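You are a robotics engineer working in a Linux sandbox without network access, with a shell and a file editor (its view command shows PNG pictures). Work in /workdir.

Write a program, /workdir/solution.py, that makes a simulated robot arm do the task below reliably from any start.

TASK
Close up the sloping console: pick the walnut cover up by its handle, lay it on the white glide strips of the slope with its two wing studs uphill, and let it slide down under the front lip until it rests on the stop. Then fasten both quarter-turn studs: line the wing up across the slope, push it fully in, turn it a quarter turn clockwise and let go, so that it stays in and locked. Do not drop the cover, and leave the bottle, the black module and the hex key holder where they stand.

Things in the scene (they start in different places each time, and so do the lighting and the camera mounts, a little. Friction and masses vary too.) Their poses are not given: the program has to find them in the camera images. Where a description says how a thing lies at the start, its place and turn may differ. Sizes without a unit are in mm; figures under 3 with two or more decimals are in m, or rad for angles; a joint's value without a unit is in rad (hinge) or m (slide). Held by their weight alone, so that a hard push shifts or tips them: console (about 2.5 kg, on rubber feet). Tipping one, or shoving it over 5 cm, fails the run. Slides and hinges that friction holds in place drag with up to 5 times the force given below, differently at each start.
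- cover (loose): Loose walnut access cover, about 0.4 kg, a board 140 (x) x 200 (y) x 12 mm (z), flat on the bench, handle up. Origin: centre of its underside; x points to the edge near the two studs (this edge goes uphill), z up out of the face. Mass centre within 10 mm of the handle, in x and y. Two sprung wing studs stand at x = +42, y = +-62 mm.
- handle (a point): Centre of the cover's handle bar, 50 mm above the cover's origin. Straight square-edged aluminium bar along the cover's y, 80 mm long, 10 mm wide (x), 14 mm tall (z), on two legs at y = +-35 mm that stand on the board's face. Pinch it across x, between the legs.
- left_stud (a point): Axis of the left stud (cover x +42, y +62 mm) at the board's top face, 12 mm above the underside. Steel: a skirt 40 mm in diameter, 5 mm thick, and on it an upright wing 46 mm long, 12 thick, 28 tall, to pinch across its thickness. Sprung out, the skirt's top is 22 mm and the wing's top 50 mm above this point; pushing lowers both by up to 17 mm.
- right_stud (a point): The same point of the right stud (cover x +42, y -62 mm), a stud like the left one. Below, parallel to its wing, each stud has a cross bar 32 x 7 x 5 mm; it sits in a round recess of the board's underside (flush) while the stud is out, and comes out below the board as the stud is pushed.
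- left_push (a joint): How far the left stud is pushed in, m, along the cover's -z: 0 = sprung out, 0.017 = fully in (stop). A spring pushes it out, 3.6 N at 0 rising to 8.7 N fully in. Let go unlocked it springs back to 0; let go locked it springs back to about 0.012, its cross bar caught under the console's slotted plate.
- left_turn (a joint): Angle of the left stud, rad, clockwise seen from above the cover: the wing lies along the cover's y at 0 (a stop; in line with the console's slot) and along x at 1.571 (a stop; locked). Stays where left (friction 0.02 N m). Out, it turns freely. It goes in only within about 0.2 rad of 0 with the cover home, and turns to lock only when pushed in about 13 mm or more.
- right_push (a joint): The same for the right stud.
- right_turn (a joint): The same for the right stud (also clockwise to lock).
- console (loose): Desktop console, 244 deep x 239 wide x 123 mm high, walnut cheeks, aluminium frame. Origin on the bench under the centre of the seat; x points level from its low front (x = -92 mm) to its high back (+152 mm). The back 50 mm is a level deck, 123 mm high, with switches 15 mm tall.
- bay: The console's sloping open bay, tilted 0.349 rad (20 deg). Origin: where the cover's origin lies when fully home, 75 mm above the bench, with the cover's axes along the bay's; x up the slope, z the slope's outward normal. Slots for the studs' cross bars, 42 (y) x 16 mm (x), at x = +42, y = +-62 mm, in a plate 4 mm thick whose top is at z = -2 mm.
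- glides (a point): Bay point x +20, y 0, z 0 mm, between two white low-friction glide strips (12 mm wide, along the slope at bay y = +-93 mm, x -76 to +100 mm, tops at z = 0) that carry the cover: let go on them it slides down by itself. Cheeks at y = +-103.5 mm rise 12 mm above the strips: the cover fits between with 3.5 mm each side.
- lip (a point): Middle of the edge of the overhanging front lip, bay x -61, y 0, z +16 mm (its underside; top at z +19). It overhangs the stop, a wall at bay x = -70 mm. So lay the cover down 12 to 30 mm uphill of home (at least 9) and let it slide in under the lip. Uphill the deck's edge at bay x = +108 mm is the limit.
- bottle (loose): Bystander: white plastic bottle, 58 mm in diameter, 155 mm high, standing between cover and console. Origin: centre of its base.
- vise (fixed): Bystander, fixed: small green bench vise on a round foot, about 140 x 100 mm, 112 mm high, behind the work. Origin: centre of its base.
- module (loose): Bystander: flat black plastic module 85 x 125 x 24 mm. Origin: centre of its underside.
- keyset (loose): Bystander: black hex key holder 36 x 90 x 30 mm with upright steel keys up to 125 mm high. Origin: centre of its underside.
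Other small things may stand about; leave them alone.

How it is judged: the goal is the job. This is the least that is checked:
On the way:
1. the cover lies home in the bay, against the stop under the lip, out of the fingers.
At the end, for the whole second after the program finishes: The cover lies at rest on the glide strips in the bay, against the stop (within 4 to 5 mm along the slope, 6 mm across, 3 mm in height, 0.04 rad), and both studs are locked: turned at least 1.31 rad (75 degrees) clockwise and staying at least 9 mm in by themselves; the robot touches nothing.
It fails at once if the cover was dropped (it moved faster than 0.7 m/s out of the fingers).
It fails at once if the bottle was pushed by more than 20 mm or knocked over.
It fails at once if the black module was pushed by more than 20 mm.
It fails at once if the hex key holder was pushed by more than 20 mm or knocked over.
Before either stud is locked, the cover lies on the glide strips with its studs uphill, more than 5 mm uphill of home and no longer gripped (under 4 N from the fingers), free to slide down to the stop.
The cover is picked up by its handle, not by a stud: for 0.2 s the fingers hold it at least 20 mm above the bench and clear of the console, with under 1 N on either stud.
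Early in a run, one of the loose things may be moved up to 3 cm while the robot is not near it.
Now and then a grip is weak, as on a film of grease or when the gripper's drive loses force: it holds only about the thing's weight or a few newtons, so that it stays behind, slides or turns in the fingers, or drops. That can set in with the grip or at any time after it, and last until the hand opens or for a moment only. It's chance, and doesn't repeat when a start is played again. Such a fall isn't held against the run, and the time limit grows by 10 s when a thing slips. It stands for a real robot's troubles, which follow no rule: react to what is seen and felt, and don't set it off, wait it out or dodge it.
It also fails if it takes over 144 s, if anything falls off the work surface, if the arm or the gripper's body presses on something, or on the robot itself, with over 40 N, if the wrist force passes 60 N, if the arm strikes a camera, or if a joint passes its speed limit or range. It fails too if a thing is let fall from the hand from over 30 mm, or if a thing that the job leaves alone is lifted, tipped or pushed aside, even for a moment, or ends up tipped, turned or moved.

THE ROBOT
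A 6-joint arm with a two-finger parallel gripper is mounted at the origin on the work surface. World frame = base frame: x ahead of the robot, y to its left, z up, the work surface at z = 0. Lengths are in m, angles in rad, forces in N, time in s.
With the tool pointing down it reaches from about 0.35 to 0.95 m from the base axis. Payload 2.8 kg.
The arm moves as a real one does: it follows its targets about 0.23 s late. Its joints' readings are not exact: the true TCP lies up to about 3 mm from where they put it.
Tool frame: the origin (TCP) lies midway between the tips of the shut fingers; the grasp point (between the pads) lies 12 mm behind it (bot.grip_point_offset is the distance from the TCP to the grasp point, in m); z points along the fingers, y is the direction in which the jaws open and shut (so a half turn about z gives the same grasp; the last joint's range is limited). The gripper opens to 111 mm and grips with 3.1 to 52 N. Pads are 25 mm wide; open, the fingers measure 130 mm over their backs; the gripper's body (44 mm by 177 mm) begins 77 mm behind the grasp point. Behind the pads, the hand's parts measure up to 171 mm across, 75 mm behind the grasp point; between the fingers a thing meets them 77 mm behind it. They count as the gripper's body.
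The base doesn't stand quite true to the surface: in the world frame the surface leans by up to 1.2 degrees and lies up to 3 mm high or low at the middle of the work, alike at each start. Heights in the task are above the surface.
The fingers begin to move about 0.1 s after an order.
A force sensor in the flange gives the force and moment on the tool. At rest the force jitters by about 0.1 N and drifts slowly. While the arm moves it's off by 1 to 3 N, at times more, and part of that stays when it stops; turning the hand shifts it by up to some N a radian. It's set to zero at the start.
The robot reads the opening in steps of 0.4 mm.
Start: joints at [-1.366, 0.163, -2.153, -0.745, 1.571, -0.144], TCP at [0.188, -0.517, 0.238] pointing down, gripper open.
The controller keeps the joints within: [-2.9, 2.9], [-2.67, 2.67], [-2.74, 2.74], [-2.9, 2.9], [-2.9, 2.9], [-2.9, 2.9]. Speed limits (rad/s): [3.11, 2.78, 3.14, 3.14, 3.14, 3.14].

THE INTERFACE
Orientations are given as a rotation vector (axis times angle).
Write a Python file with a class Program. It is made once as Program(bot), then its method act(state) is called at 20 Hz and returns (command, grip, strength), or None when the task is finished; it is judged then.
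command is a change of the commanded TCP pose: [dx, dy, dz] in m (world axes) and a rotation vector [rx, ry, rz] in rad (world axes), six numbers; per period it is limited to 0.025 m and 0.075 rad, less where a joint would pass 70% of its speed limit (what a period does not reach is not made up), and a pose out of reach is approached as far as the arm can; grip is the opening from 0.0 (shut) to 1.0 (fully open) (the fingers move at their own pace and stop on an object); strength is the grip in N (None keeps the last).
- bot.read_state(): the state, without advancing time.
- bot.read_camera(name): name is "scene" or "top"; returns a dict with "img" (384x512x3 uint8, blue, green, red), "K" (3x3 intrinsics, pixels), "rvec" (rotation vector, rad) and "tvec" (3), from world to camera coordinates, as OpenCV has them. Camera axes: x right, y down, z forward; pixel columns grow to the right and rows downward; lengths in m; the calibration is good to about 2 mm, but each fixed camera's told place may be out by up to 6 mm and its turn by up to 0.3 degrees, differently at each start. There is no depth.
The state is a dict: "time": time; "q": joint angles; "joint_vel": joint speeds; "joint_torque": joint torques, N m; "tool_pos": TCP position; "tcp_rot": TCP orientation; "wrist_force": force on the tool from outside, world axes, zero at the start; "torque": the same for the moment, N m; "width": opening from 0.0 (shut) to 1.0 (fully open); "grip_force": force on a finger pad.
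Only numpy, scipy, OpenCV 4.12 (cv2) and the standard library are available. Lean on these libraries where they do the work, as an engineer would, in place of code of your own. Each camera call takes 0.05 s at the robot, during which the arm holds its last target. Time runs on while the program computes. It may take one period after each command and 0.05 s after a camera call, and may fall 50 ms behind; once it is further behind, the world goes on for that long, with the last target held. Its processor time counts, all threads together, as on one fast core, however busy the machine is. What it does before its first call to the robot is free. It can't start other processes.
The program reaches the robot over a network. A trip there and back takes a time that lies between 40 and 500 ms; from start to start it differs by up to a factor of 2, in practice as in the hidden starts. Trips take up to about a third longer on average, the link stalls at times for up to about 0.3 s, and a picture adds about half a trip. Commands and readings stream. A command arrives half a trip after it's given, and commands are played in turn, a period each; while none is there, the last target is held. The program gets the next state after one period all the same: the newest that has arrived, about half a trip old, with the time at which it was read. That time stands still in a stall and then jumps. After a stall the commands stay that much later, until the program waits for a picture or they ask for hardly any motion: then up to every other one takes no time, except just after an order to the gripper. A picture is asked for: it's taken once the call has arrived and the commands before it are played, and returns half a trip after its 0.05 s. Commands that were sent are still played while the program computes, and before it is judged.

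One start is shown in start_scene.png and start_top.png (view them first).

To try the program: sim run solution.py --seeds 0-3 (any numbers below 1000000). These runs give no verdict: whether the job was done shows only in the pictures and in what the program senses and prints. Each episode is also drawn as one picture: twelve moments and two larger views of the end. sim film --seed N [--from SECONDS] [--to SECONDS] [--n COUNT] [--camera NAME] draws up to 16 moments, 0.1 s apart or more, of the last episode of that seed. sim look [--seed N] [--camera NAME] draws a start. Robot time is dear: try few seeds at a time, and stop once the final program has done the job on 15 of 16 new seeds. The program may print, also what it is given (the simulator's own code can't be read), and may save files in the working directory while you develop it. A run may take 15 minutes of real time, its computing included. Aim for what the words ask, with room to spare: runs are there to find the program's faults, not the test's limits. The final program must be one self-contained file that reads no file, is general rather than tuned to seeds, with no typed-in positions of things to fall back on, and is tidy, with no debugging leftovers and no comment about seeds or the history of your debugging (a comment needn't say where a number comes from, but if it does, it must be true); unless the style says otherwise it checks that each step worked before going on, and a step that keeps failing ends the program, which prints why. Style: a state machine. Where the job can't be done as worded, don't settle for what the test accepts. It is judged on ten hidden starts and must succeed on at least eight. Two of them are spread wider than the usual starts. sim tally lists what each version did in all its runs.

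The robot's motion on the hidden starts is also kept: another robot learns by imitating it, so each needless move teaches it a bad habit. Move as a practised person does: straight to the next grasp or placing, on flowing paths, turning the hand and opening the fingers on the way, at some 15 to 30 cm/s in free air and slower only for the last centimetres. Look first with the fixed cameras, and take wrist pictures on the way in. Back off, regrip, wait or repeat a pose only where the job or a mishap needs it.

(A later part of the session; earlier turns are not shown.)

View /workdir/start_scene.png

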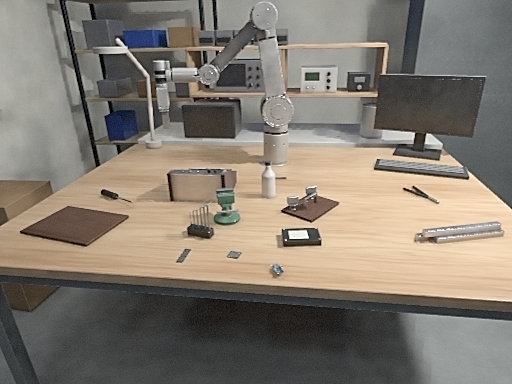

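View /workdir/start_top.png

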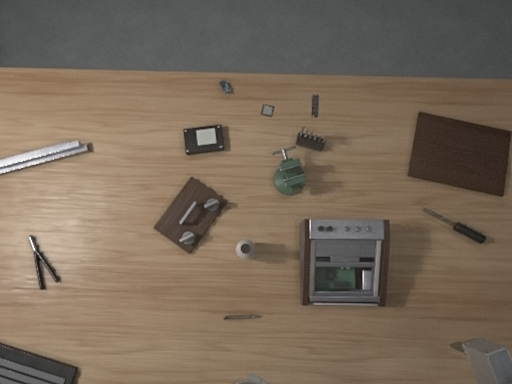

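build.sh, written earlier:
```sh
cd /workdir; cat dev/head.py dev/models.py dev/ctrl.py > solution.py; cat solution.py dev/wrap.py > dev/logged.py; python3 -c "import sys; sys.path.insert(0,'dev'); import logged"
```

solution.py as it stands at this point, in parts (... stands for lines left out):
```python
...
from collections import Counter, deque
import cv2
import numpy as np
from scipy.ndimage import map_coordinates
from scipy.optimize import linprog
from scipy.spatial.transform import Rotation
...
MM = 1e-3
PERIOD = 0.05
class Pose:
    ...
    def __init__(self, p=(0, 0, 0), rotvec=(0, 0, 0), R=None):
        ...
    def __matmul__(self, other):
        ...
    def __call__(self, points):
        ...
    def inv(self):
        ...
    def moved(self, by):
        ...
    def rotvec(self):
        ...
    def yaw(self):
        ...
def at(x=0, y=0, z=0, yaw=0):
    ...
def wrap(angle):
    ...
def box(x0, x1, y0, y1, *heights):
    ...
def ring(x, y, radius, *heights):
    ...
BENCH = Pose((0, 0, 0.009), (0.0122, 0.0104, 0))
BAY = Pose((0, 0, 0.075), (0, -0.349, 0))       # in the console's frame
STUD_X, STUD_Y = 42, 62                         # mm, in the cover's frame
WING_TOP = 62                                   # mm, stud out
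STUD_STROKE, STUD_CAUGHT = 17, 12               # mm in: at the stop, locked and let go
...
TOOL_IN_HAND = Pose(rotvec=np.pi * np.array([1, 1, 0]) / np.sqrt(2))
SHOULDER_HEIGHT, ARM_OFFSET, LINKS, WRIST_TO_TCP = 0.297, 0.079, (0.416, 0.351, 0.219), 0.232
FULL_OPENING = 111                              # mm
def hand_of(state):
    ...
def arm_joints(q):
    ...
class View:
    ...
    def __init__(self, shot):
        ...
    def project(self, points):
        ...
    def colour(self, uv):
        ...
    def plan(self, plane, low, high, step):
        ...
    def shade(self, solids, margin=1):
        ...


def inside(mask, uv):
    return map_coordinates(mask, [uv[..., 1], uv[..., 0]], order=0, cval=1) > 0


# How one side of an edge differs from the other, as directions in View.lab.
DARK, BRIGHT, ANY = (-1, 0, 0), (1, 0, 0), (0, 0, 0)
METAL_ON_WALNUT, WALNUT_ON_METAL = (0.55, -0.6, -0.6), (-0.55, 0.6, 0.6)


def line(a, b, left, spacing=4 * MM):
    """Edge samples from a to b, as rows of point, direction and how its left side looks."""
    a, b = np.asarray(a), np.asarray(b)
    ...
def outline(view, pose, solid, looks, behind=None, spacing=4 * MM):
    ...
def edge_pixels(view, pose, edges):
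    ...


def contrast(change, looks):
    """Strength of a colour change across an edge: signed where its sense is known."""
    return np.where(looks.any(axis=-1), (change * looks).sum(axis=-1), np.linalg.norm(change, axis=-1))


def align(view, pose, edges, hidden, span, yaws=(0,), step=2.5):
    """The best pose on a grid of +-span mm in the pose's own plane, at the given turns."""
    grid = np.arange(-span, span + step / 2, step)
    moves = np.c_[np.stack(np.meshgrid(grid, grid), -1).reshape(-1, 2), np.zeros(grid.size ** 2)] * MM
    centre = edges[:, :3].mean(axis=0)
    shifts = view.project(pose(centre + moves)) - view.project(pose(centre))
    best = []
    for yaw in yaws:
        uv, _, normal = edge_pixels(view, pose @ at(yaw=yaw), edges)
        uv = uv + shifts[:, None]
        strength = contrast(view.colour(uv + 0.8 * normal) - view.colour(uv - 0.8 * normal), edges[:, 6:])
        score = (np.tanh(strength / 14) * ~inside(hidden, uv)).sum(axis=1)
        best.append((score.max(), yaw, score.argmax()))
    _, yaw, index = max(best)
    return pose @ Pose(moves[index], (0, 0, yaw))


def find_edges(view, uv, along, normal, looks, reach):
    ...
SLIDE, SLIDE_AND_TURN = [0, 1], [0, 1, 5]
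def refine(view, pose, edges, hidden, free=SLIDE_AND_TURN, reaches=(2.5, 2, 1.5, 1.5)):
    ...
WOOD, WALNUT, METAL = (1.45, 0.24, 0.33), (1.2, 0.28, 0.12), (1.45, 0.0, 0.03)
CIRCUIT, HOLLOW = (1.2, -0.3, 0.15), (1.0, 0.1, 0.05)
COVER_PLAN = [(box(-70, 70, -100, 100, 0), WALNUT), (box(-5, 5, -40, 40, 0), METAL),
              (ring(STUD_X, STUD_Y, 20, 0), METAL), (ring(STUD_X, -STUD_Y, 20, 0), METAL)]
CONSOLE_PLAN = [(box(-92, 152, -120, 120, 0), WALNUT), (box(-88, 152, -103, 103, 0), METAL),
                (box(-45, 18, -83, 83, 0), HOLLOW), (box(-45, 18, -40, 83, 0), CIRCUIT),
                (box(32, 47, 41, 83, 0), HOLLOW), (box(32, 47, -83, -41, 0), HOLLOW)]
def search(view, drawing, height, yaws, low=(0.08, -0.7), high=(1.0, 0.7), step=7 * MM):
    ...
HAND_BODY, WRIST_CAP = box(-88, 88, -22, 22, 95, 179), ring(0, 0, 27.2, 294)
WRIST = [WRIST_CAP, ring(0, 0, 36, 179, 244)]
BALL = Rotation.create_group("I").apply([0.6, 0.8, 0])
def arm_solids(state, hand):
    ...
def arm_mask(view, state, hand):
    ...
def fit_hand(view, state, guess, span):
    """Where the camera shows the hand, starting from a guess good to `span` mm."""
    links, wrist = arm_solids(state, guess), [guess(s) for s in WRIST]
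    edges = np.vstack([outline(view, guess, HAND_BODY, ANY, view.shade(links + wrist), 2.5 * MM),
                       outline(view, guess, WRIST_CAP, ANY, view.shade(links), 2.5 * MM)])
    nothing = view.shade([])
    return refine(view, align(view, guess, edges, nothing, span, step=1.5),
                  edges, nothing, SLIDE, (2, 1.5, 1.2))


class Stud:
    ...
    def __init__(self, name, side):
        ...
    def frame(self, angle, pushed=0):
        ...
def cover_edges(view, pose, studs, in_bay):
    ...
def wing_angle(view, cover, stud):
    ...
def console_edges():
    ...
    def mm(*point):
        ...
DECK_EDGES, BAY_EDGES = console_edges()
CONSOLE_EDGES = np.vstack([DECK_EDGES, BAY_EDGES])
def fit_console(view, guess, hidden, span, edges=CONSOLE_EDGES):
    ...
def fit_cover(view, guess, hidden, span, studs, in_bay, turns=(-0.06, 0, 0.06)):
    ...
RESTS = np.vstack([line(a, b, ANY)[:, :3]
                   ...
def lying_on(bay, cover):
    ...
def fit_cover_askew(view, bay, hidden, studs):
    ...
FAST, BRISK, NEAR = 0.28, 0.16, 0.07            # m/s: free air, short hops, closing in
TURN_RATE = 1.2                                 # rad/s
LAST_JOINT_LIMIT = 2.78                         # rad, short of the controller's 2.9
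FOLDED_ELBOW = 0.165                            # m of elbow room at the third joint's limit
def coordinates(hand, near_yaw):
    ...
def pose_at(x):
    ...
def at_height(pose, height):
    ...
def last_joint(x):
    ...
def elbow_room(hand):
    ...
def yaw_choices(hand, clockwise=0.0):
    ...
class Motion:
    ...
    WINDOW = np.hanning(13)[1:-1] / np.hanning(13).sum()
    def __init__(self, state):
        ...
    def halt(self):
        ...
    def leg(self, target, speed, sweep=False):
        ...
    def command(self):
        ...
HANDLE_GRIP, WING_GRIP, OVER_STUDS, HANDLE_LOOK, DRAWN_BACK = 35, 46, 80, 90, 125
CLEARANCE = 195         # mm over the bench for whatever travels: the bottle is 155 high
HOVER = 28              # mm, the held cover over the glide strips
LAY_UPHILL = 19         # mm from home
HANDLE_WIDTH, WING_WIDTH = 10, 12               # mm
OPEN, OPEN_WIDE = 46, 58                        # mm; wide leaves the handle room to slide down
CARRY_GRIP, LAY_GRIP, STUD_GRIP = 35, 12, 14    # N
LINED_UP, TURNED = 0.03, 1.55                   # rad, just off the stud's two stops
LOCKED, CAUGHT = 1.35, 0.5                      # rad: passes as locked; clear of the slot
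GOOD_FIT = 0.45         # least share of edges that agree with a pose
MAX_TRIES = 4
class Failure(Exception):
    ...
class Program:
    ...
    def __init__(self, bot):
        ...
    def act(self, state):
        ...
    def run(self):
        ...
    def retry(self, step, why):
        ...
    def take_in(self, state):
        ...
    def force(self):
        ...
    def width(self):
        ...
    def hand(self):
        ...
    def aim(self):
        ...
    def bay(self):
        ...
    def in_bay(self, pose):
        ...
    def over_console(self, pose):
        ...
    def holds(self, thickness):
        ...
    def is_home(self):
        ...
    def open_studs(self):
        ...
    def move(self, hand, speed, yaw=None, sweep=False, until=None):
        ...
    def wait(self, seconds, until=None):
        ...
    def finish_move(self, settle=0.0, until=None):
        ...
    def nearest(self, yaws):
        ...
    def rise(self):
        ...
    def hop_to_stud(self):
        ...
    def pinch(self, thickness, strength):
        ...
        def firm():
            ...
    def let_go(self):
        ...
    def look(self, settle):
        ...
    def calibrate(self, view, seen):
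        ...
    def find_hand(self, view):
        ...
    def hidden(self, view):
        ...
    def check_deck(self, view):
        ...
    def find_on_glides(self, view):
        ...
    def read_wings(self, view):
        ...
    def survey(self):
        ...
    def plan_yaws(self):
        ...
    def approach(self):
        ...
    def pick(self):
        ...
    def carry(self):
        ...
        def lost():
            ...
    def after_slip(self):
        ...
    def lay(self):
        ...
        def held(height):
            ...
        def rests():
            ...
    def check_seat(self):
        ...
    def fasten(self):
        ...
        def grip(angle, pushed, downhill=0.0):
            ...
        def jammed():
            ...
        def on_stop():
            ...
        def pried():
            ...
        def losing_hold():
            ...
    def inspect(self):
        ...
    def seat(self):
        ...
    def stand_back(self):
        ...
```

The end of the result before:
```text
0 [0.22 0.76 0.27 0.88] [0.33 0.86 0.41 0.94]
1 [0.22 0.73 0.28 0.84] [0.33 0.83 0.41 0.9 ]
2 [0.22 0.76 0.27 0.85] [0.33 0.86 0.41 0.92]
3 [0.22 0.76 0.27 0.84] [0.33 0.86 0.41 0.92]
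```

```bash
cd /workdir; sed -i 's/^DARK, BRIGHT, ANY = (-1, 0, 0), (1, 0, 0), (0, 0, 0)/DARK, ANY = (-1, 0, 0), (0, 0, 0)/; s/hidden, span, yaws=(0,), step=2.5):/hidden, span, yaws, step):/' dev/head.py; sed -i 's/nothing, span, step=1.5)/nothing, span, (0,), 1.5)/' dev/models.py; sh dev/build.sh; python3 - <<'E'
import ast,collections
t=ast.parse(open('/workdir/solution.py').read())
used=collections.Counter(n.id if isinstance(n,ast.Name) else n.attr for n in ast.walk(t) if isinstance(n,(ast.Name,ast.Attribute)) and isinstance(n.ctx,ast.Load))
print([n.name for n in ast.walk(t) if isinstance(n,(ast.FunctionDef,ast.ClassDef)) and not used[n.name]],[n.id for n in ast.walk(t) if isinstance(n,ast.Name) and not used[n.id]])
E
sed -n 268,470p solution.py; sim run solution.py --seeds 100-107
```

```text
['Program', '__init__', '__matmul__', '__call__', '__init__', '__init__', '__init__', '__init__', 'act'] ['_', '_', '_', '_', '_', '_', '_', '_', '_', '_', '_', '_', '_']
    knuckle = wrist + 0.14 * (fourth - wrist)
    return [np.vstack([fourth + 0.036 * BALL, knuckle + 0.036 * BALL]),
            np.vstack([elbow + 0.11 * BALL, fourth + 0.085 * BALL]),
            np.vstack([elbow + 0.11 * BALL, shoulder + 0.11 * BALL])]


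def arm_mask(view, state, hand):
    """The pixels that the robot hides."""
    jaw = state["width"] * FULL_OPENING / 2
    fingers = [box(side * jaw, side * (jaw + 10), -13, 13, 0, 95) for side in (1, -1)]
    return view.shade(arm_solids(state, hand) + [hand(s) for s in [HAND_BODY, *WRIST, *fingers]], 2)


def fit_hand(view, state, guess, span):
    """Where the camera shows the hand, starting from a guess good to `span` mm."""
    links, wrist = arm_solids(state, guess), [guess(s) for s in WRIST]
    edges = np.vstack([outline(view, guess, HAND_BODY, ANY, view.shade(links + wrist), 2.5 * MM),
                       outline(view, guess, WRIST_CAP, ANY, view.shade(links), 2.5 * MM)])
    nothing = view.shade([])
    return refine(view, align(view, guess, edges, nothing, span, (0,), 1.5),
                  edges, nothing, SLIDE, (2, 1.5, 1.2))


class Stud:
    """What is believed of one stud."""

    def __init__(self, name, side):
        self.name, self.side = name, side
        self.angle = 0.4        # rad clockwise; a middling guess until it is seen
        self.depth = 0          # mm that it stays in

    def frame(self, angle, pushed=0):
        """The stud turned and pushed in so far, in the cover's frame."""
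        return at(STUD_X, self.side * STUD_Y, -pushed, -angle)


def cover_edges(view, pose, studs, in_bay):
    """Edges of the board, the handle and the studs, in the cover's frame."""
    edges = [outline(view, pose, box(-5, 5, -40, 40, 57), METAL_ON_WALNUT, spacing=2 * MM)]
    steel = view.shade([])
    for stud in studs:
        frame = stud.frame(stud.angle, stud.depth)
        skirt, wing = frame(ring(0, 0, 20, 33)), frame(box(-6, 6, -23, 23, WING_TOP, 34))
        over_skirt, under_wing = view.shade([pose(skirt)], 0), view.shade([pose(wing)], 0)
        edges += [outline(view, pose, skirt, METAL_ON_WALNUT, under_wing, 2 * MM),
                  outline(view, pose, wing[:4], METAL_ON_WALNUT, over_skirt, 2 * MM)]
        steel |= view.shade([pose(skirt), pose(wing)])
    board = outline(view, pose, box(-70, 70, -100, 100, 0, 12), WALNUT_ON_METAL if in_bay else DARK, steel)
    if in_bay:      # its sides cannot be told from the walnut cheeks
        board = board[abs(board[:, 4]) > 0.9]
    return np.vstack([*edges, board])


def wing_angle(view, cover, stud):
    """The angle at which a wing's top face shows best."""
    angles = np.arange(-0.1, 1.75, 0.05)
    top, scores = box(-6, 6, -23, 23, WING_TOP), []
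    sides = np.vstack([line(top[1], top[2], ANY, 2 * MM), line(top[3], top[0], ANY, 2 * MM)])
    for angle in angles:
        uv, _, normal = edge_pixels(view, cover @ stud.frame(angle, stud.depth), sides)
        across = uv[:, None] + normal[:, None] * np.arange(-2, 2.1, 0.5)[:, None]
        change = np.diff(view.colour(across)[..., 0], axis=1).reshape(2, len(uv) // 2, -1)
        scores.append(abs(change.mean(axis=1)).sum())
    return np.clip(angles[np.argmax(scores)], 0, np.pi / 2)


def console_edges():
    """Edges of the deck, which always shows, and of the slots and the opening in the bay."""
    def mm(*point):
        return np.array(point) * MM
    deck = [line(mm(102, y, 123), mm(150, y, 123), looks, 2 * MM)
            for y, looks in ((103.5, WALNUT_ON_METAL), (-103.5, METAL_ON_WALNUT))]
    deck += [line(mm(x, -100, 123), mm(x, 100, 123), ANY) for x in (98, 152)]
    slots = [BAY(box(34, 50, y - 21, y + 21, -2)) for y in (STUD_Y, -STUD_Y)]
    bay = [line(a, b, DARK) for slot in slots for a, b in zip(slot, np.roll(slot, -1, axis=0))]
    bay += [line(BAY(mm(20, -80, -2)), BAY(mm(20, 80, -2)), DARK),
            line(BAY(mm(-76, -100, 19)), BAY(mm(-76, 100, 19)), DARK)]
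    return np.vstack(deck), np.vstack(bay)


DECK_EDGES, BAY_EDGES = console_edges()
CONSOLE_EDGES = np.vstack([DECK_EDGES, BAY_EDGES])


def fit_console(view, guess, hidden, span, edges=CONSOLE_EDGES):
    return refine(view, align(view, guess, edges, hidden, span, (-0.05, 0, 0.05), 3), edges, hidden)


def fit_cover(view, guess, hidden, span, studs, in_bay, turns=(-0.06, 0, 0.06)):
    """The cover's pose in the plane of a guess; with a single turn given, only its place."""
    pose = align(view, guess, cover_edges(view, guess, studs, in_bay), hidden, span, turns, 3 + span // 60)
    edges = cover_edges(view, pose, studs, in_bay)
    return refine(view, pose, edges, hidden, SLIDE_AND_TURN if len(turns) > 1 else SLIDE)


# What can carry a cover that lies askew, in the bay's frame: plate, glides, cheeks, lip.
RESTS = np.vstack([line(a, b, ANY)[:, :3]
                   for loop in (box(20, 60, -83, 83, -2), box(-56, 100, -87, 87, 0),
                                box(-90, 108, -104, 104, 12), box(-90, 108, -119, 119, 12),
                                box(-76, -62, -103, 103, 19))
                   for a, b in zip(loop, np.roll(loop, -1, axis=0))])


def lying_on(bay, cover):
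    """The cover's pose when it has sunk as far as the console lets it; None if it would tip off."""
    off = bay.inv() @ cover
    level = Pose((*off.p[:2], 0), (0, 0, off.yaw))
    x, y, z = level.inv()(RESTS).T
    under = (abs(x) < 68 * MM) & (abs(y) < 100 * MM)
    plane = linprog([1, 0, 0], -np.c_[np.ones(len(x)), x, y][under], -z[under], bounds=(None, None))
    if not plane.success:
        return None
    height, along, across = plane.x
    return bay @ level @ Pose((0, 0, height), (np.arctan(across), -np.arctan(along), 0))


def fit_cover_askew(view, bay, hidden, studs):
    """The cover's pose somewhere on top of the console, tilted by what it lies on."""
    pose, agreement = fit_cover(view, bay @ at(x=20, z=12), hidden, 88, studs, True, np.arange(-6, 7) * 0.1)
    for _ in range(2):
        guess = lying_on(bay, pose)
        if guess is None:
            return pose, 0.0
        pose, agreement = fit_cover(view, guess, hidden, 9, studs, True)
    return pose, agreement


# -------------------------------------------------------------------- motion

FAST, BRISK, NEAR = 0.28, 0.16, 0.07            # m/s: free air, short hops, closing in
TURN_RATE = 1.2                                 # rad/s
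LAST_JOINT_LIMIT = 2.78                         # rad, short of the controller's 2.9
FOLDED_ELBOW = 0.165                            # m of elbow room at the third joint's limit


def coordinates(hand, near_yaw):
    """A hand pose as (position, lean, yaw); the jaws fit either way round, so the nearer yaw."""
    up = hand.R[:, 2]
    lean = np.cross((0, 0, 1), up) / np.sinc(np.arccos(min(up[2], 1)) / np.pi)
    yaw = (Pose(rotvec=-lean) @ hand).yaw
    return np.r_[hand.p, lean[:2], near_yaw + wrap(2 * (yaw - near_yaw)) / 2]


def pose_at(x):
    return Pose(x[:3], (x[3], x[4], 0)) @ at(yaw=x[5])


def at_height(pose, height):
    """The same pose, raised or lowered to `height` mm over the bench."""
    return pose.moved((0, 0, height * MM - BENCH.inv()(pose.p)[2]))


def last_joint(x):
    """The angle that the sixth joint takes at these coordinates, near enough to plan with."""
    wrist = pose_at(x)([0, 0, WRIST_TO_TCP])
    base = np.arctan2(wrist[1], wrist[0]) - np.arcsin(ARM_OFFSET / np.hypot(*wrist[:2]))
    return base - x[5] - np.pi / 2


def elbow_room(hand):
    """How far the fourth joint stays from the shoulder, m."""
    wrist = hand([0, 0, WRIST_TO_TCP])
    radius = np.hypot(*wrist[:2])
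    pitch = -np.arcsin(hand.R[:2, 2] @ wrist[:2] / radius)
    return np.hypot(np.sqrt(radius ** 2 - ARM_OFFSET ** 2) - LINKS[2] * np.cos(pitch),
                    wrist[2] - LINKS[2] * np.sin(pitch) - SHOULDER_HEIGHT)


def yaw_choices(hand, clockwise=0.0):
    """The yaws that give this pose and leave room for a further clockwise turn."""
    choices = [coordinates(hand, k * np.pi) for k in range(-3, 3)]
    return [x[5] for x in choices if -LAST_JOINT_LIMIT < last_joint(x) < LAST_JOINT_LIMIT - clockwise]


class Motion:
    """A goal that runs along straight legs, smoothed so that starts and corners flow."""

    WINDOW = np.hanning(13)[1:-1] / np.hanning(13).sum()

    def __init__(self, state):
        self.sent = coordinates(hand_of(state), state["q"][0] - state["q"][5] - np.pi / 2)
        self.halt()

    def halt(self):
        """Stop at once; for slow moves only."""
        self.goal = self.sent.copy()
        self.recent = deque([self.goal] * len(self.WINDOW), maxlen=len(self.WINDOW))

    def leg(self, target, speed, sweep=False):
        """The goals on the way to a target; a sweep swings round the base, not across it."""
        start, way = self.goal, target - self.goal
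        seconds = max(np.linalg.norm(way[:3]) / speed, np.linalg.norm(way[3:]) / TURN_RATE)
        steps = int(seconds / PERIOD) + 1
        goals = np.linspace(start, target, steps + 1)
        if sweep:
            ends = np.array([complex(*start[:2]), complex(*target[:2])])
            arc = np.linspace(*abs(ends), steps + 1) * np.exp(1j * np.linspace(*np.angle(ends), steps + 1))
            goals[:, :2] = np.c_[arc.real, arc.imag]
        return goals[1:]

    def command(self):
        self.recent.append(self.goal)
        before, self.sent = self.sent, self.WINDOW @ np.array(self.recent)
seed 100: ran (37.92 s, 0.68 s of it while the program computed)
  peaks (forces smoothed over 0.04 s; joint_speed as a share of its limit): {'wrist_N': 25.75, 'joint_speed': 0.44}
  printed:
    The cover is home and both studs are locked.
seed 101: ran (38.91 s, 0.66 s of it while the program computed)
  peaks (forces smoothed over 0.04 s; joint_speed as a share of its limit): {'wrist_N': 27.59, 'joint_speed': 0.37}
  printed:
    The cover is home and both studs are locked.
seed 102: ran (38.93 s, 0.66 s of it while the program computed)
  peaks (forces smoothed over 0.04 s; joint_speed as a share of its limit): {'wrist_N': 25.31, 'joint_speed': 0.42}
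  printed:
    The cover is home and both studs are locked.
seed 103: ran (36.6 s, 0.68 s of it while the program computed)
  peaks (forces smoothed over 0.04 s; joint_speed as a share of its limit): {'wrist_N': 22.71, 'joint_speed': 0.37}
  printed:
    The cover is home and both studs are locked.
seed 104: ran (37.95 s, 0.67 s of it while the program computed)
  peaks (forces smoothed over 0.04 s; joint_speed as a share of its limit): {'wrist_N': 26.82, 'joint_speed': 0.43}
  printed:
    The cover is home and both studs are locked.
seed 105: ran (38.7 s, 0.64 s of it while the program computed)
  peaks (forces smoothed over 0.04 s; joint_speed as a share of its limit): {'wrist_N': 24.7, 'joint_speed': 0.43}
  printed:
    The cover is home and both studs are locked.
seed 106: ran (37.46 s, 0.63 s of it while the program computed)
  peaks (forces smoothed over 0.04 s; joint_speed as a share of its limit): {'wrist_N': 24.31, 'joint_speed': 0.47}
  printed:
    The cover is home and both studs are locked.
seed 107: ran (40.87 s, 0.67 s of it while the program computed)
  peaks (forces smoothed over 0.04 s; joint_speed as a share of its limit): {'wrist_N': 24.9, 'joint_speed': 0.42}
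  printed:
    The cover is home and both studs are locked.
seed 100 drawn, picture: /workdir/pics/film_78_100.png
seed 101 drawn, picture: /workdir/pics/film_78_101.png
seed 102 drawn, picture: /workdir/pics/film_78_102.png
seed 103 drawn, picture: /workdir/pics/film_78_103.png
seed 104 drawn, picture: /workdir/pics/film_78_104.png
seed 105 drawn, picture: /workdir/pics/film_78_105.png
seed 106 drawn, picture: /workdir/pics/film_78_106.png
seed 107 drawn, picture: /workdir/pics/film_78_107.png
8 run
```

```bash
cd /workdir; sim run solution.py --seeds 108-115 | grep -v drawn; for s in $(seq 100 115); do sim film --seed $s --n 2 --camera top; done; python3 -c "
import cv2,glob;print([cv2.imread(f).shape for f in glob.glob('pics/part_*_100.png')])"
```

```text
seed 108: ran (39.86 s, 0.64 s of it while the program computed)
  peaks (forces smoothed over 0.04 s; joint_speed as a share of its limit): {'wrist_N': 25.84, 'joint_speed': 0.43}
  printed:
    The cover is home and both studs are locked.
seed 109: ran (56.69 s, 0.95 s of it while the program computed)
  peaks (forces smoothed over 0.04 s; joint_speed as a share of its limit): {'wrist_N': 26.43, 'joint_speed': 0.38}
  printed:
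    17.1 s: the cover was not seen home.
    19.6 s: the cover is short of its stop.
    27.6 s: the cover is short of its stop.
    36.8 s: the right stud is still open.
    The cover is home and both studs are locked.
seed 110: ran (40.7 s, 0.66 s of it while the program computed)
  peaks (forces smoothed over 0.04 s; joint_speed as a share of its limit): {'wrist_N': 27.12, 'joint_speed': 0.37}
  printed:
    The cover is home and both studs are locked.
seed 111: ran (35.65 s, 0.64 s of it while the program computed)
  peaks (forces smoothed over 0.04 s; joint_speed as a share of its limit): {'wrist_N': 24.02, 'joint_speed': 0.43}
  printed:
    The cover is home and both studs are locked.
seed 112: ran (37.62 s, 0.68 s of it while the program computed)
  peaks (forces smoothed over 0.04 s; joint_speed as a share of its limit): {'wrist_N': 24.35, 'joint_speed': 0.42}
  printed:
    The cover is home and both studs are locked.
seed 113: ran (39.1 s, 0.66 s of it while the program computed)
  peaks (forces smoothed over 0.04 s; joint_speed as a share of its limit): {'wrist_N': 26.29, 'joint_speed': 0.44}
  printed:
    The cover is home and both studs are locked.
seed 114: ran (40.38 s, 0.65 s of it while the program computed)
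  peaks (forces smoothed over 0.04 s; joint_speed as a share of its limit): {'wrist_N': 22.93, 'joint_speed': 0.37}
  printed:
    The cover is home and both studs are locked.
seed 115: ran (40.29 s, 0.68 s of it while the program computed)
  peaks (forces smoothed over 0.04 s; joint_speed as a share of its limit): {'wrist_N': 22.82, 'joint_speed': 0.4}
  printed:
    The cover is home and both studs are locked.
8 run
picture: /workdir/pics/part_1_100.png
picture: /workdir/pics/part_2_101.png
picture: /workdir/pics/part_3_102.png
picture: /workdir/pics/part_4_103.png
picture: /workdir/pics/part_5_104.png
picture: /workdir/pics/part_6_105.png
picture: /workdir/pics/part_7_106.png
picture: /workdir/pics/part_8_107.png
picture: /workdir/pics/part_9_108.png
picture: /workdir/pics/part_10_109.png
picture: /workdir/pics/part_11_110.png
picture: /workdir/pics/part_12_111.png
picture: /workdir/pics/part_13_112.png
picture: /workdir/pics/part_14_113.png
picture: /workdir/pics/part_15_114.png
picture: /workdir/pics/part_16_115.png
[(450, 1200, 3)]
```

```bash
cd /workdir; python3 - <<'E'
import cv2,glob,numpy as np
o=[]
for s in range(100,116):
    m=cv2.imread(glob.glob(f'pics/part_*_{s}.png')[0]); o.append(np.hstack([m[90:350,90:510],m[90:350,690:1110]]))
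cv2.imwrite('dev/z.png',np.vstack([np.hstack(o[i*2:i*2+2]) for i in range(8)]))
E
sim film --seed 109 --from 12 --to 37 --n 16 --camera top
```

View /workdir/dev/z.png

```bash
cd /workdir; sim run dev/logged.py --seeds 109; python3 dev/plot.py $(ls data/r*.pkl | tail -1 | sed 's/.*r//; s/.pkl//')
```

View /workdir/dev/z2.png

```text
picture: /workdir/pics/part_17_109.png
```

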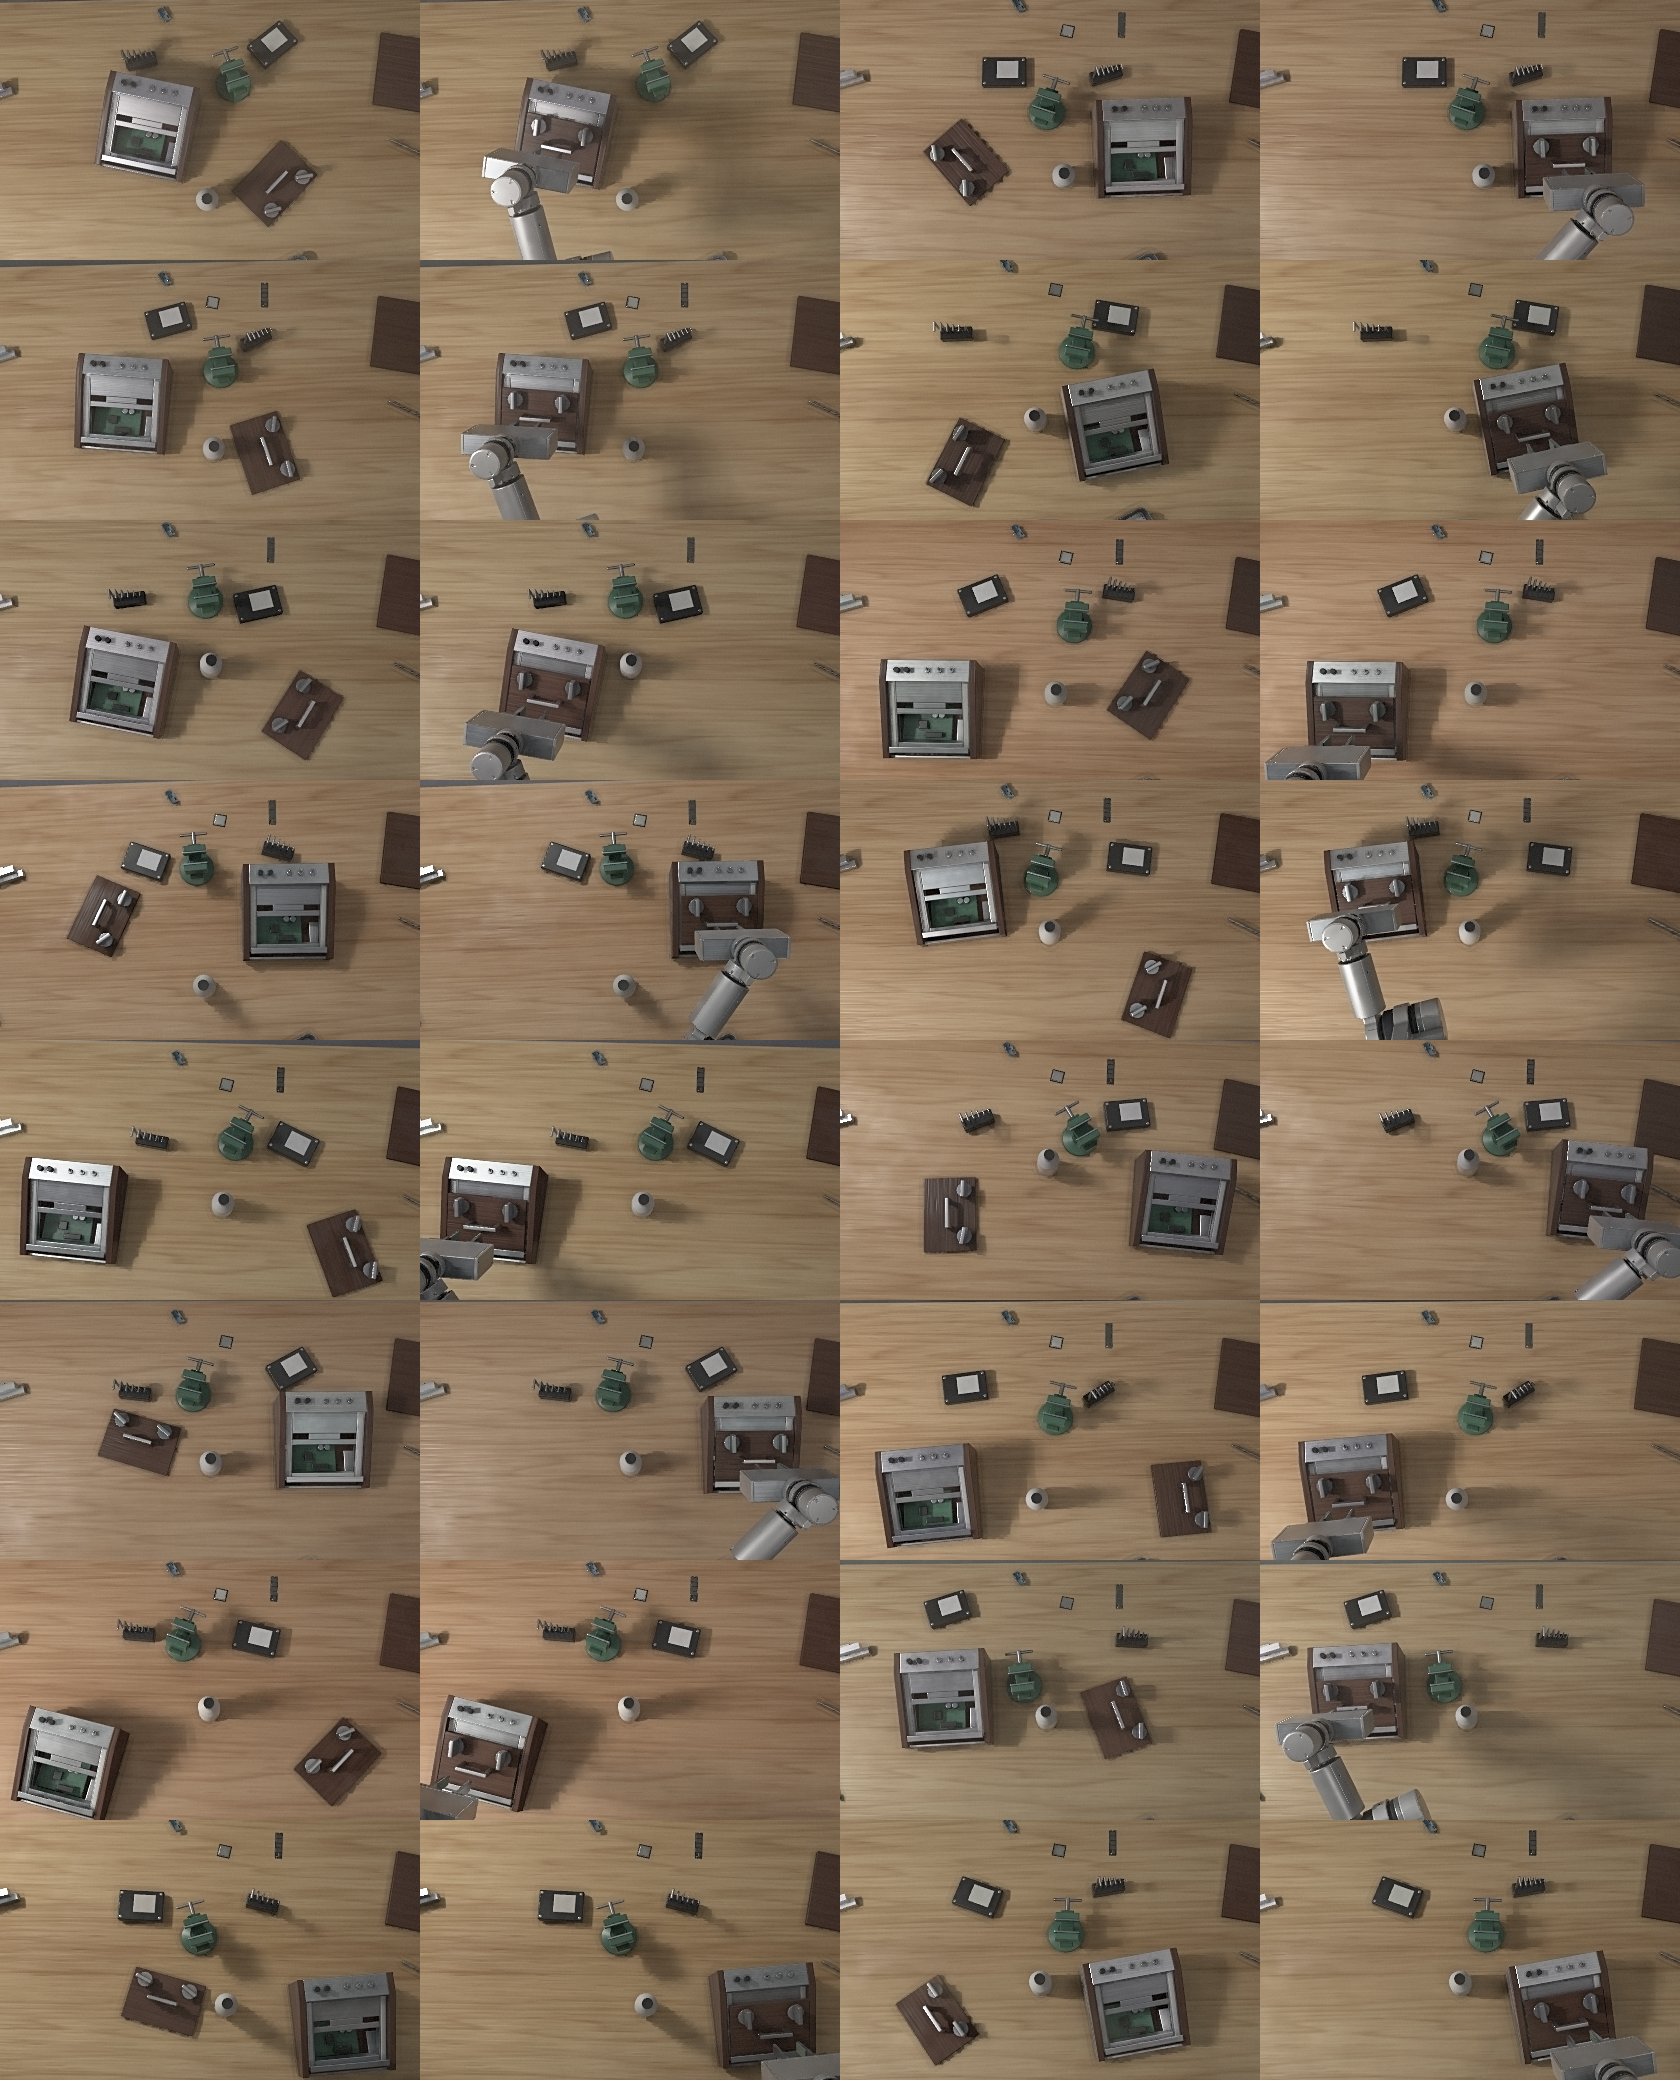

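```text
seed 109: ran (57.18 s, 1.14 s of it while the program computed)
  peaks (forces smoothed over 0.04 s; joint_speed as a share of its limit): {'wrist_N': 26.39, 'joint_speed': 0.38}
  printed:
    /workdir/data/r1799220006567746074.pkl
      0.0 survey    console [-1.4 -5.1  1.2] 0.87   cover [-0.6 -3.1  3.6] 0.86   cover [0.6 3.3 3.6] 0.63
      0.0 approach    hand [-0.6 -8.2 -0.1] 0.74   console [27.1  9.6 -0.0] 0.86   cover [-0.1  0.1 -0.2] 0.92
      6.0 pick 
      8.2 carry 
     11.7 lay    hand [-1.5 -2.6 -0.5] 0.79   console [0.1 0.3 0.2] 0.84   cover [-0.7  2.5  0.0] 0.90
     15.2 check_seat    cover [-3.1 -3.3  0.4] 0.9117.3 s: the cover was not seen home.
    
     17.3 inspect    console [0.2 0.3 0.2] 0.85   cover [-2.9 -4.5  0.7] 0.88   cover [-2.8 -4.6  0.9] 0.8619.9 s: the cover is short of its stop.
     wings 0.00 0.25 
     19.9 seat 
     25.0 inspect    console [0.2 0.6 0.1] 0.85   cover [-2.9 -3.2  0.6] 0.89   cover [-2.9 -3.2  0.6] 0.8928.0 s: the cover is short of its stop.
     wings 0.00 0.25 
     28.0 seat 
     33.1 inspect    console [0.2 0.8 0.1] 0.86   cover [-11.1   1.2   0.2] 0.86   cover [-11.1   1.2   0.2] 0.8637.3 s: the right stud is still open.
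     wings 0.00 0.25 
     37.3 fasten 
     46.2 fasten 
     53.2 inspect    console [0.1 1.1 0.1] 0.85   cover [-11.1  -0.3   0.0] 0.82   cover [-11.1  -0.3   0.0] 0.82 wings 1.55 1.55 The cover is home and both studs are locked.
seed 109 drawn, picture: /workdir/pics/film_87_109.png
1 run
```

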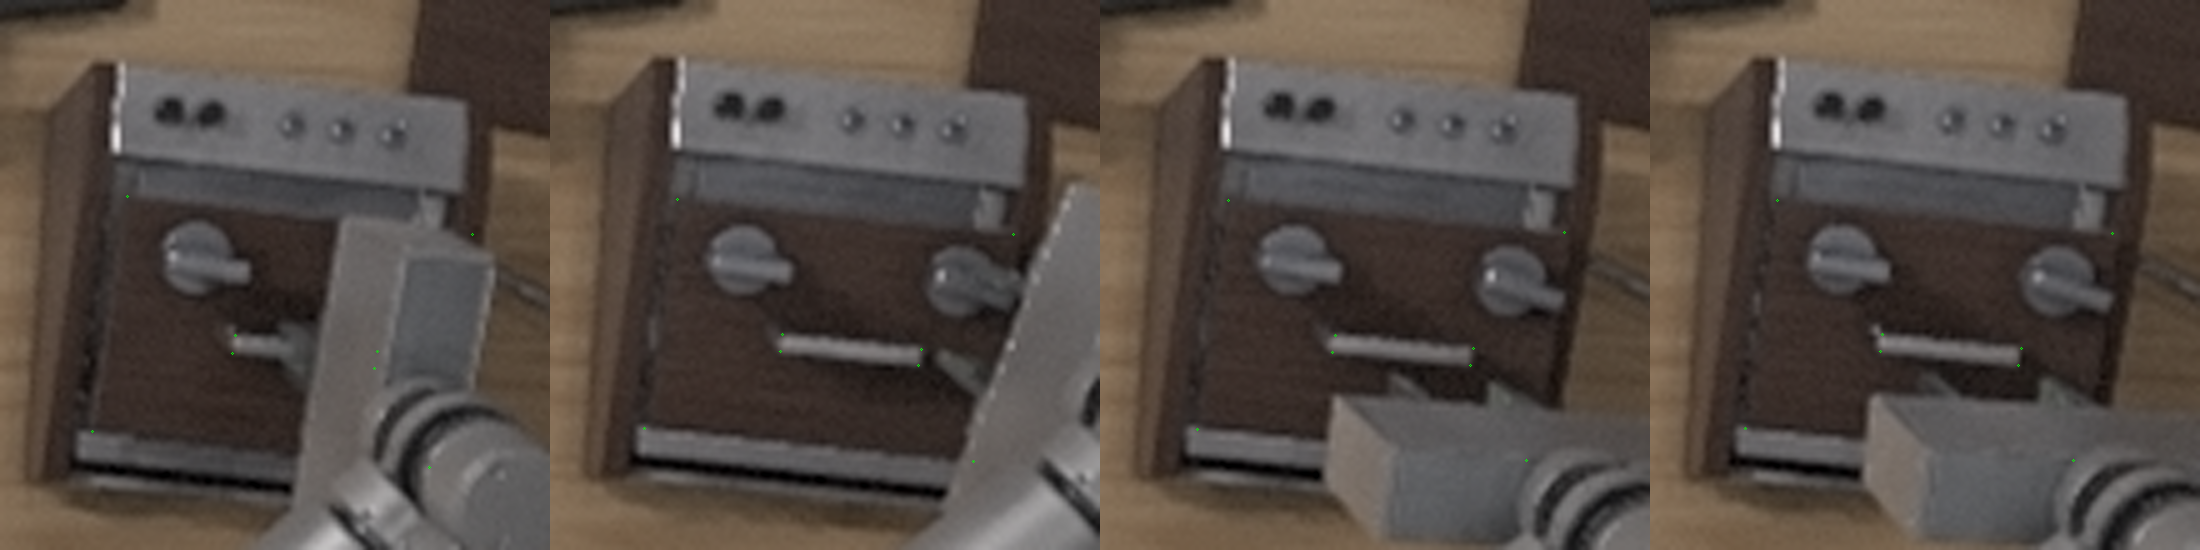

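```bash
cd /workdir; cat > dev/t12.py <<'E'
import pickle,sys,glob
sys.path.insert(0,'.')
from solution import *
np.set_printoptions(suppress=True,precision=1,floatmode='fixed',linewidth=220)
cases=[]
for f in sorted(glob.glob('data/r*.pkl')):
    log,shots,fits=pickle.load(open(f,'rb'))
    ks=[k for k,s in enumerate(shots) if s[1]=='lay' and shots[k-1][1]=='approach' and shots[k+1][1]=='check_seat']
    if not ks: continue
    k=ks[0];P=lambda t,j:[Pose(x[2],R=x[3]) for x in fits if x[0]==t and x[1]==j][-1]
    K=P('console',k-1)
    if np.linalg.norm(P('console',k).p-K.p)>.003: K=P('console',k)
    v0=View(shots[0][2]);S=[Stud('l',1),Stud('r',-1)]
    c0=max([x for x in fits if x[0]=='cover' and x[1]==0],key=lambda x:x[4]);c0=Pose(c0[2],R=c0[3])
    for s in S: s.angle=wing_angle(v0,c0,s)
    land=[l[1] for l in log if l[0]=='lay' and l[1]['width']<.1 and l[6][2]<39]
    if not land or abs((K@BAY).inv()(P('cover',k+1).p)[1])>.006: continue
    g=[l[1] for l in log if l[0]=='carry' and l[1]['time']>shots[k-1][3]['time']][0]
    cases.append(dict(f=f[-13:-4],S=S,B=K@BAY,pre=shots[k-1],cpre=P('cover',k-1),g=g,hov=shots[k],chk=shots[k+1],land=land[0],cchk=P('cover',k+1),deck=P('console',k)@BAY))
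if __name__=='__main__':
  R=[]
  for c in cases:
    B=c['B'];Y=lambda p:B.inv()(p)[1]*1e3;sg=np.sign(B.p[1])
    v0=View(c['pre'][2]);s0=c['pre'][3];h0=fit_hand(v0,s0,hand_of(s0),15)[0];y0=-c['cpre'].inv()(c['g']['tool_pos']+h0.p-s0['tool_pos'])[1]*1e3
    v=View(c['hov'][2]);st=c['hov'][3];h=fit_hand(v,st,hand_of(st),15)[0];m=arm_mask(v,st,h)
    g=pose_at(coordinates(h,B.yaw));cv=fit_cover(v,g@at(z=-35),m,12,c['S'],True,(0,))[0]
    T=Y(c['cchk'].p)-(Y(c['land']['tool_pos'])-Y(st['tool_pos']))
    r=[sg*(Y(cv.p)-T),sg*(Y(h.p)-T),sg*(Y(h.p)+y0-T),sg*Y(c['cchk'].p),sg*Y(c['deck'].p)];R.append(r)
    print(c['f'],B.p[:2]*1e3,np.array(r))
  print('cover hand hand+pre landed deck (outward +)\n',np.mean(R,0),np.std(R,0))
E
python3 dev/t12.py
```

```text
324391577 [ 556.1 -239.8] [-1.4  0.0 -0.6  2.1 -0.8]
324622728 [536.2 188.3] [-2.2 -2.5 -2.3  1.3 -0.9]
715978878 [458.8 234.7] [-1.5  0.7  0.6  1.8 -0.4]
750354172 [ 504.1 -177.8] [-0.8  5.6  1.7  1.3 -0.3]
752466904 [ 556.1 -239.8] [-1.0 -0.1 -0.5  1.8 -0.6]
781196584 [468.0 260.8] [-1.6 -1.2 -0.8  0.7 -0.4]
458795817 [ 524.8 -316.6] [-0.0 -0.5 -0.5  0.7 -0.3]
472340227 [505.7 342.3] [-2.6 -1.9 -1.8  2.7  0.1]
294690535 [ 583.0 -175.4] [ 1.9  4.1  4.0 -0.1  0.1]
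628755094 [472.4 333.3] [-1.7 -1.5 -1.8  0.9  0.0]
261564073 [468.5 292.2] [-3.6 -2.1 -2.2  2.7  0.0]
026806074 [ 487.7 -275.4] [-0.3  0.0  0.0  0.8  0.0]
012912964 [559.7 229.4] [-1.6  0.3  0.6  0.8 -0.9]
841471053 [559.6 229.4] [-1.1  0.9  1.1  0.3 -0.8]
865206410 [468.5 292.3] [-3.0 -3.0 -3.0  2.2  0.0]
919578651 [ 535.2 -215.7] [-0.3 -1.5 -1.2  0.5 -0.5]
946397760 [ 439.2 -341.6] [-0.3 -1.9 -1.6  0.8 -0.1]
988167780 [552.9 290.6] [-1.0 -0.8 -1.2  1.0 -0.5]
601541933 [ 454.6 -171.0] [-0.6 -1.7 -1.2  0.9  0.2]
614952923 [552.9 290.6] [-0.4 -0.5 -0.9  0.4 -0.8]
cover hand hand+pre landed deck (outward +)
 [-1.2 -0.4 -0.6  1.2 -0.3] [1.2 2.0 1.6 0.8 0.4]
```

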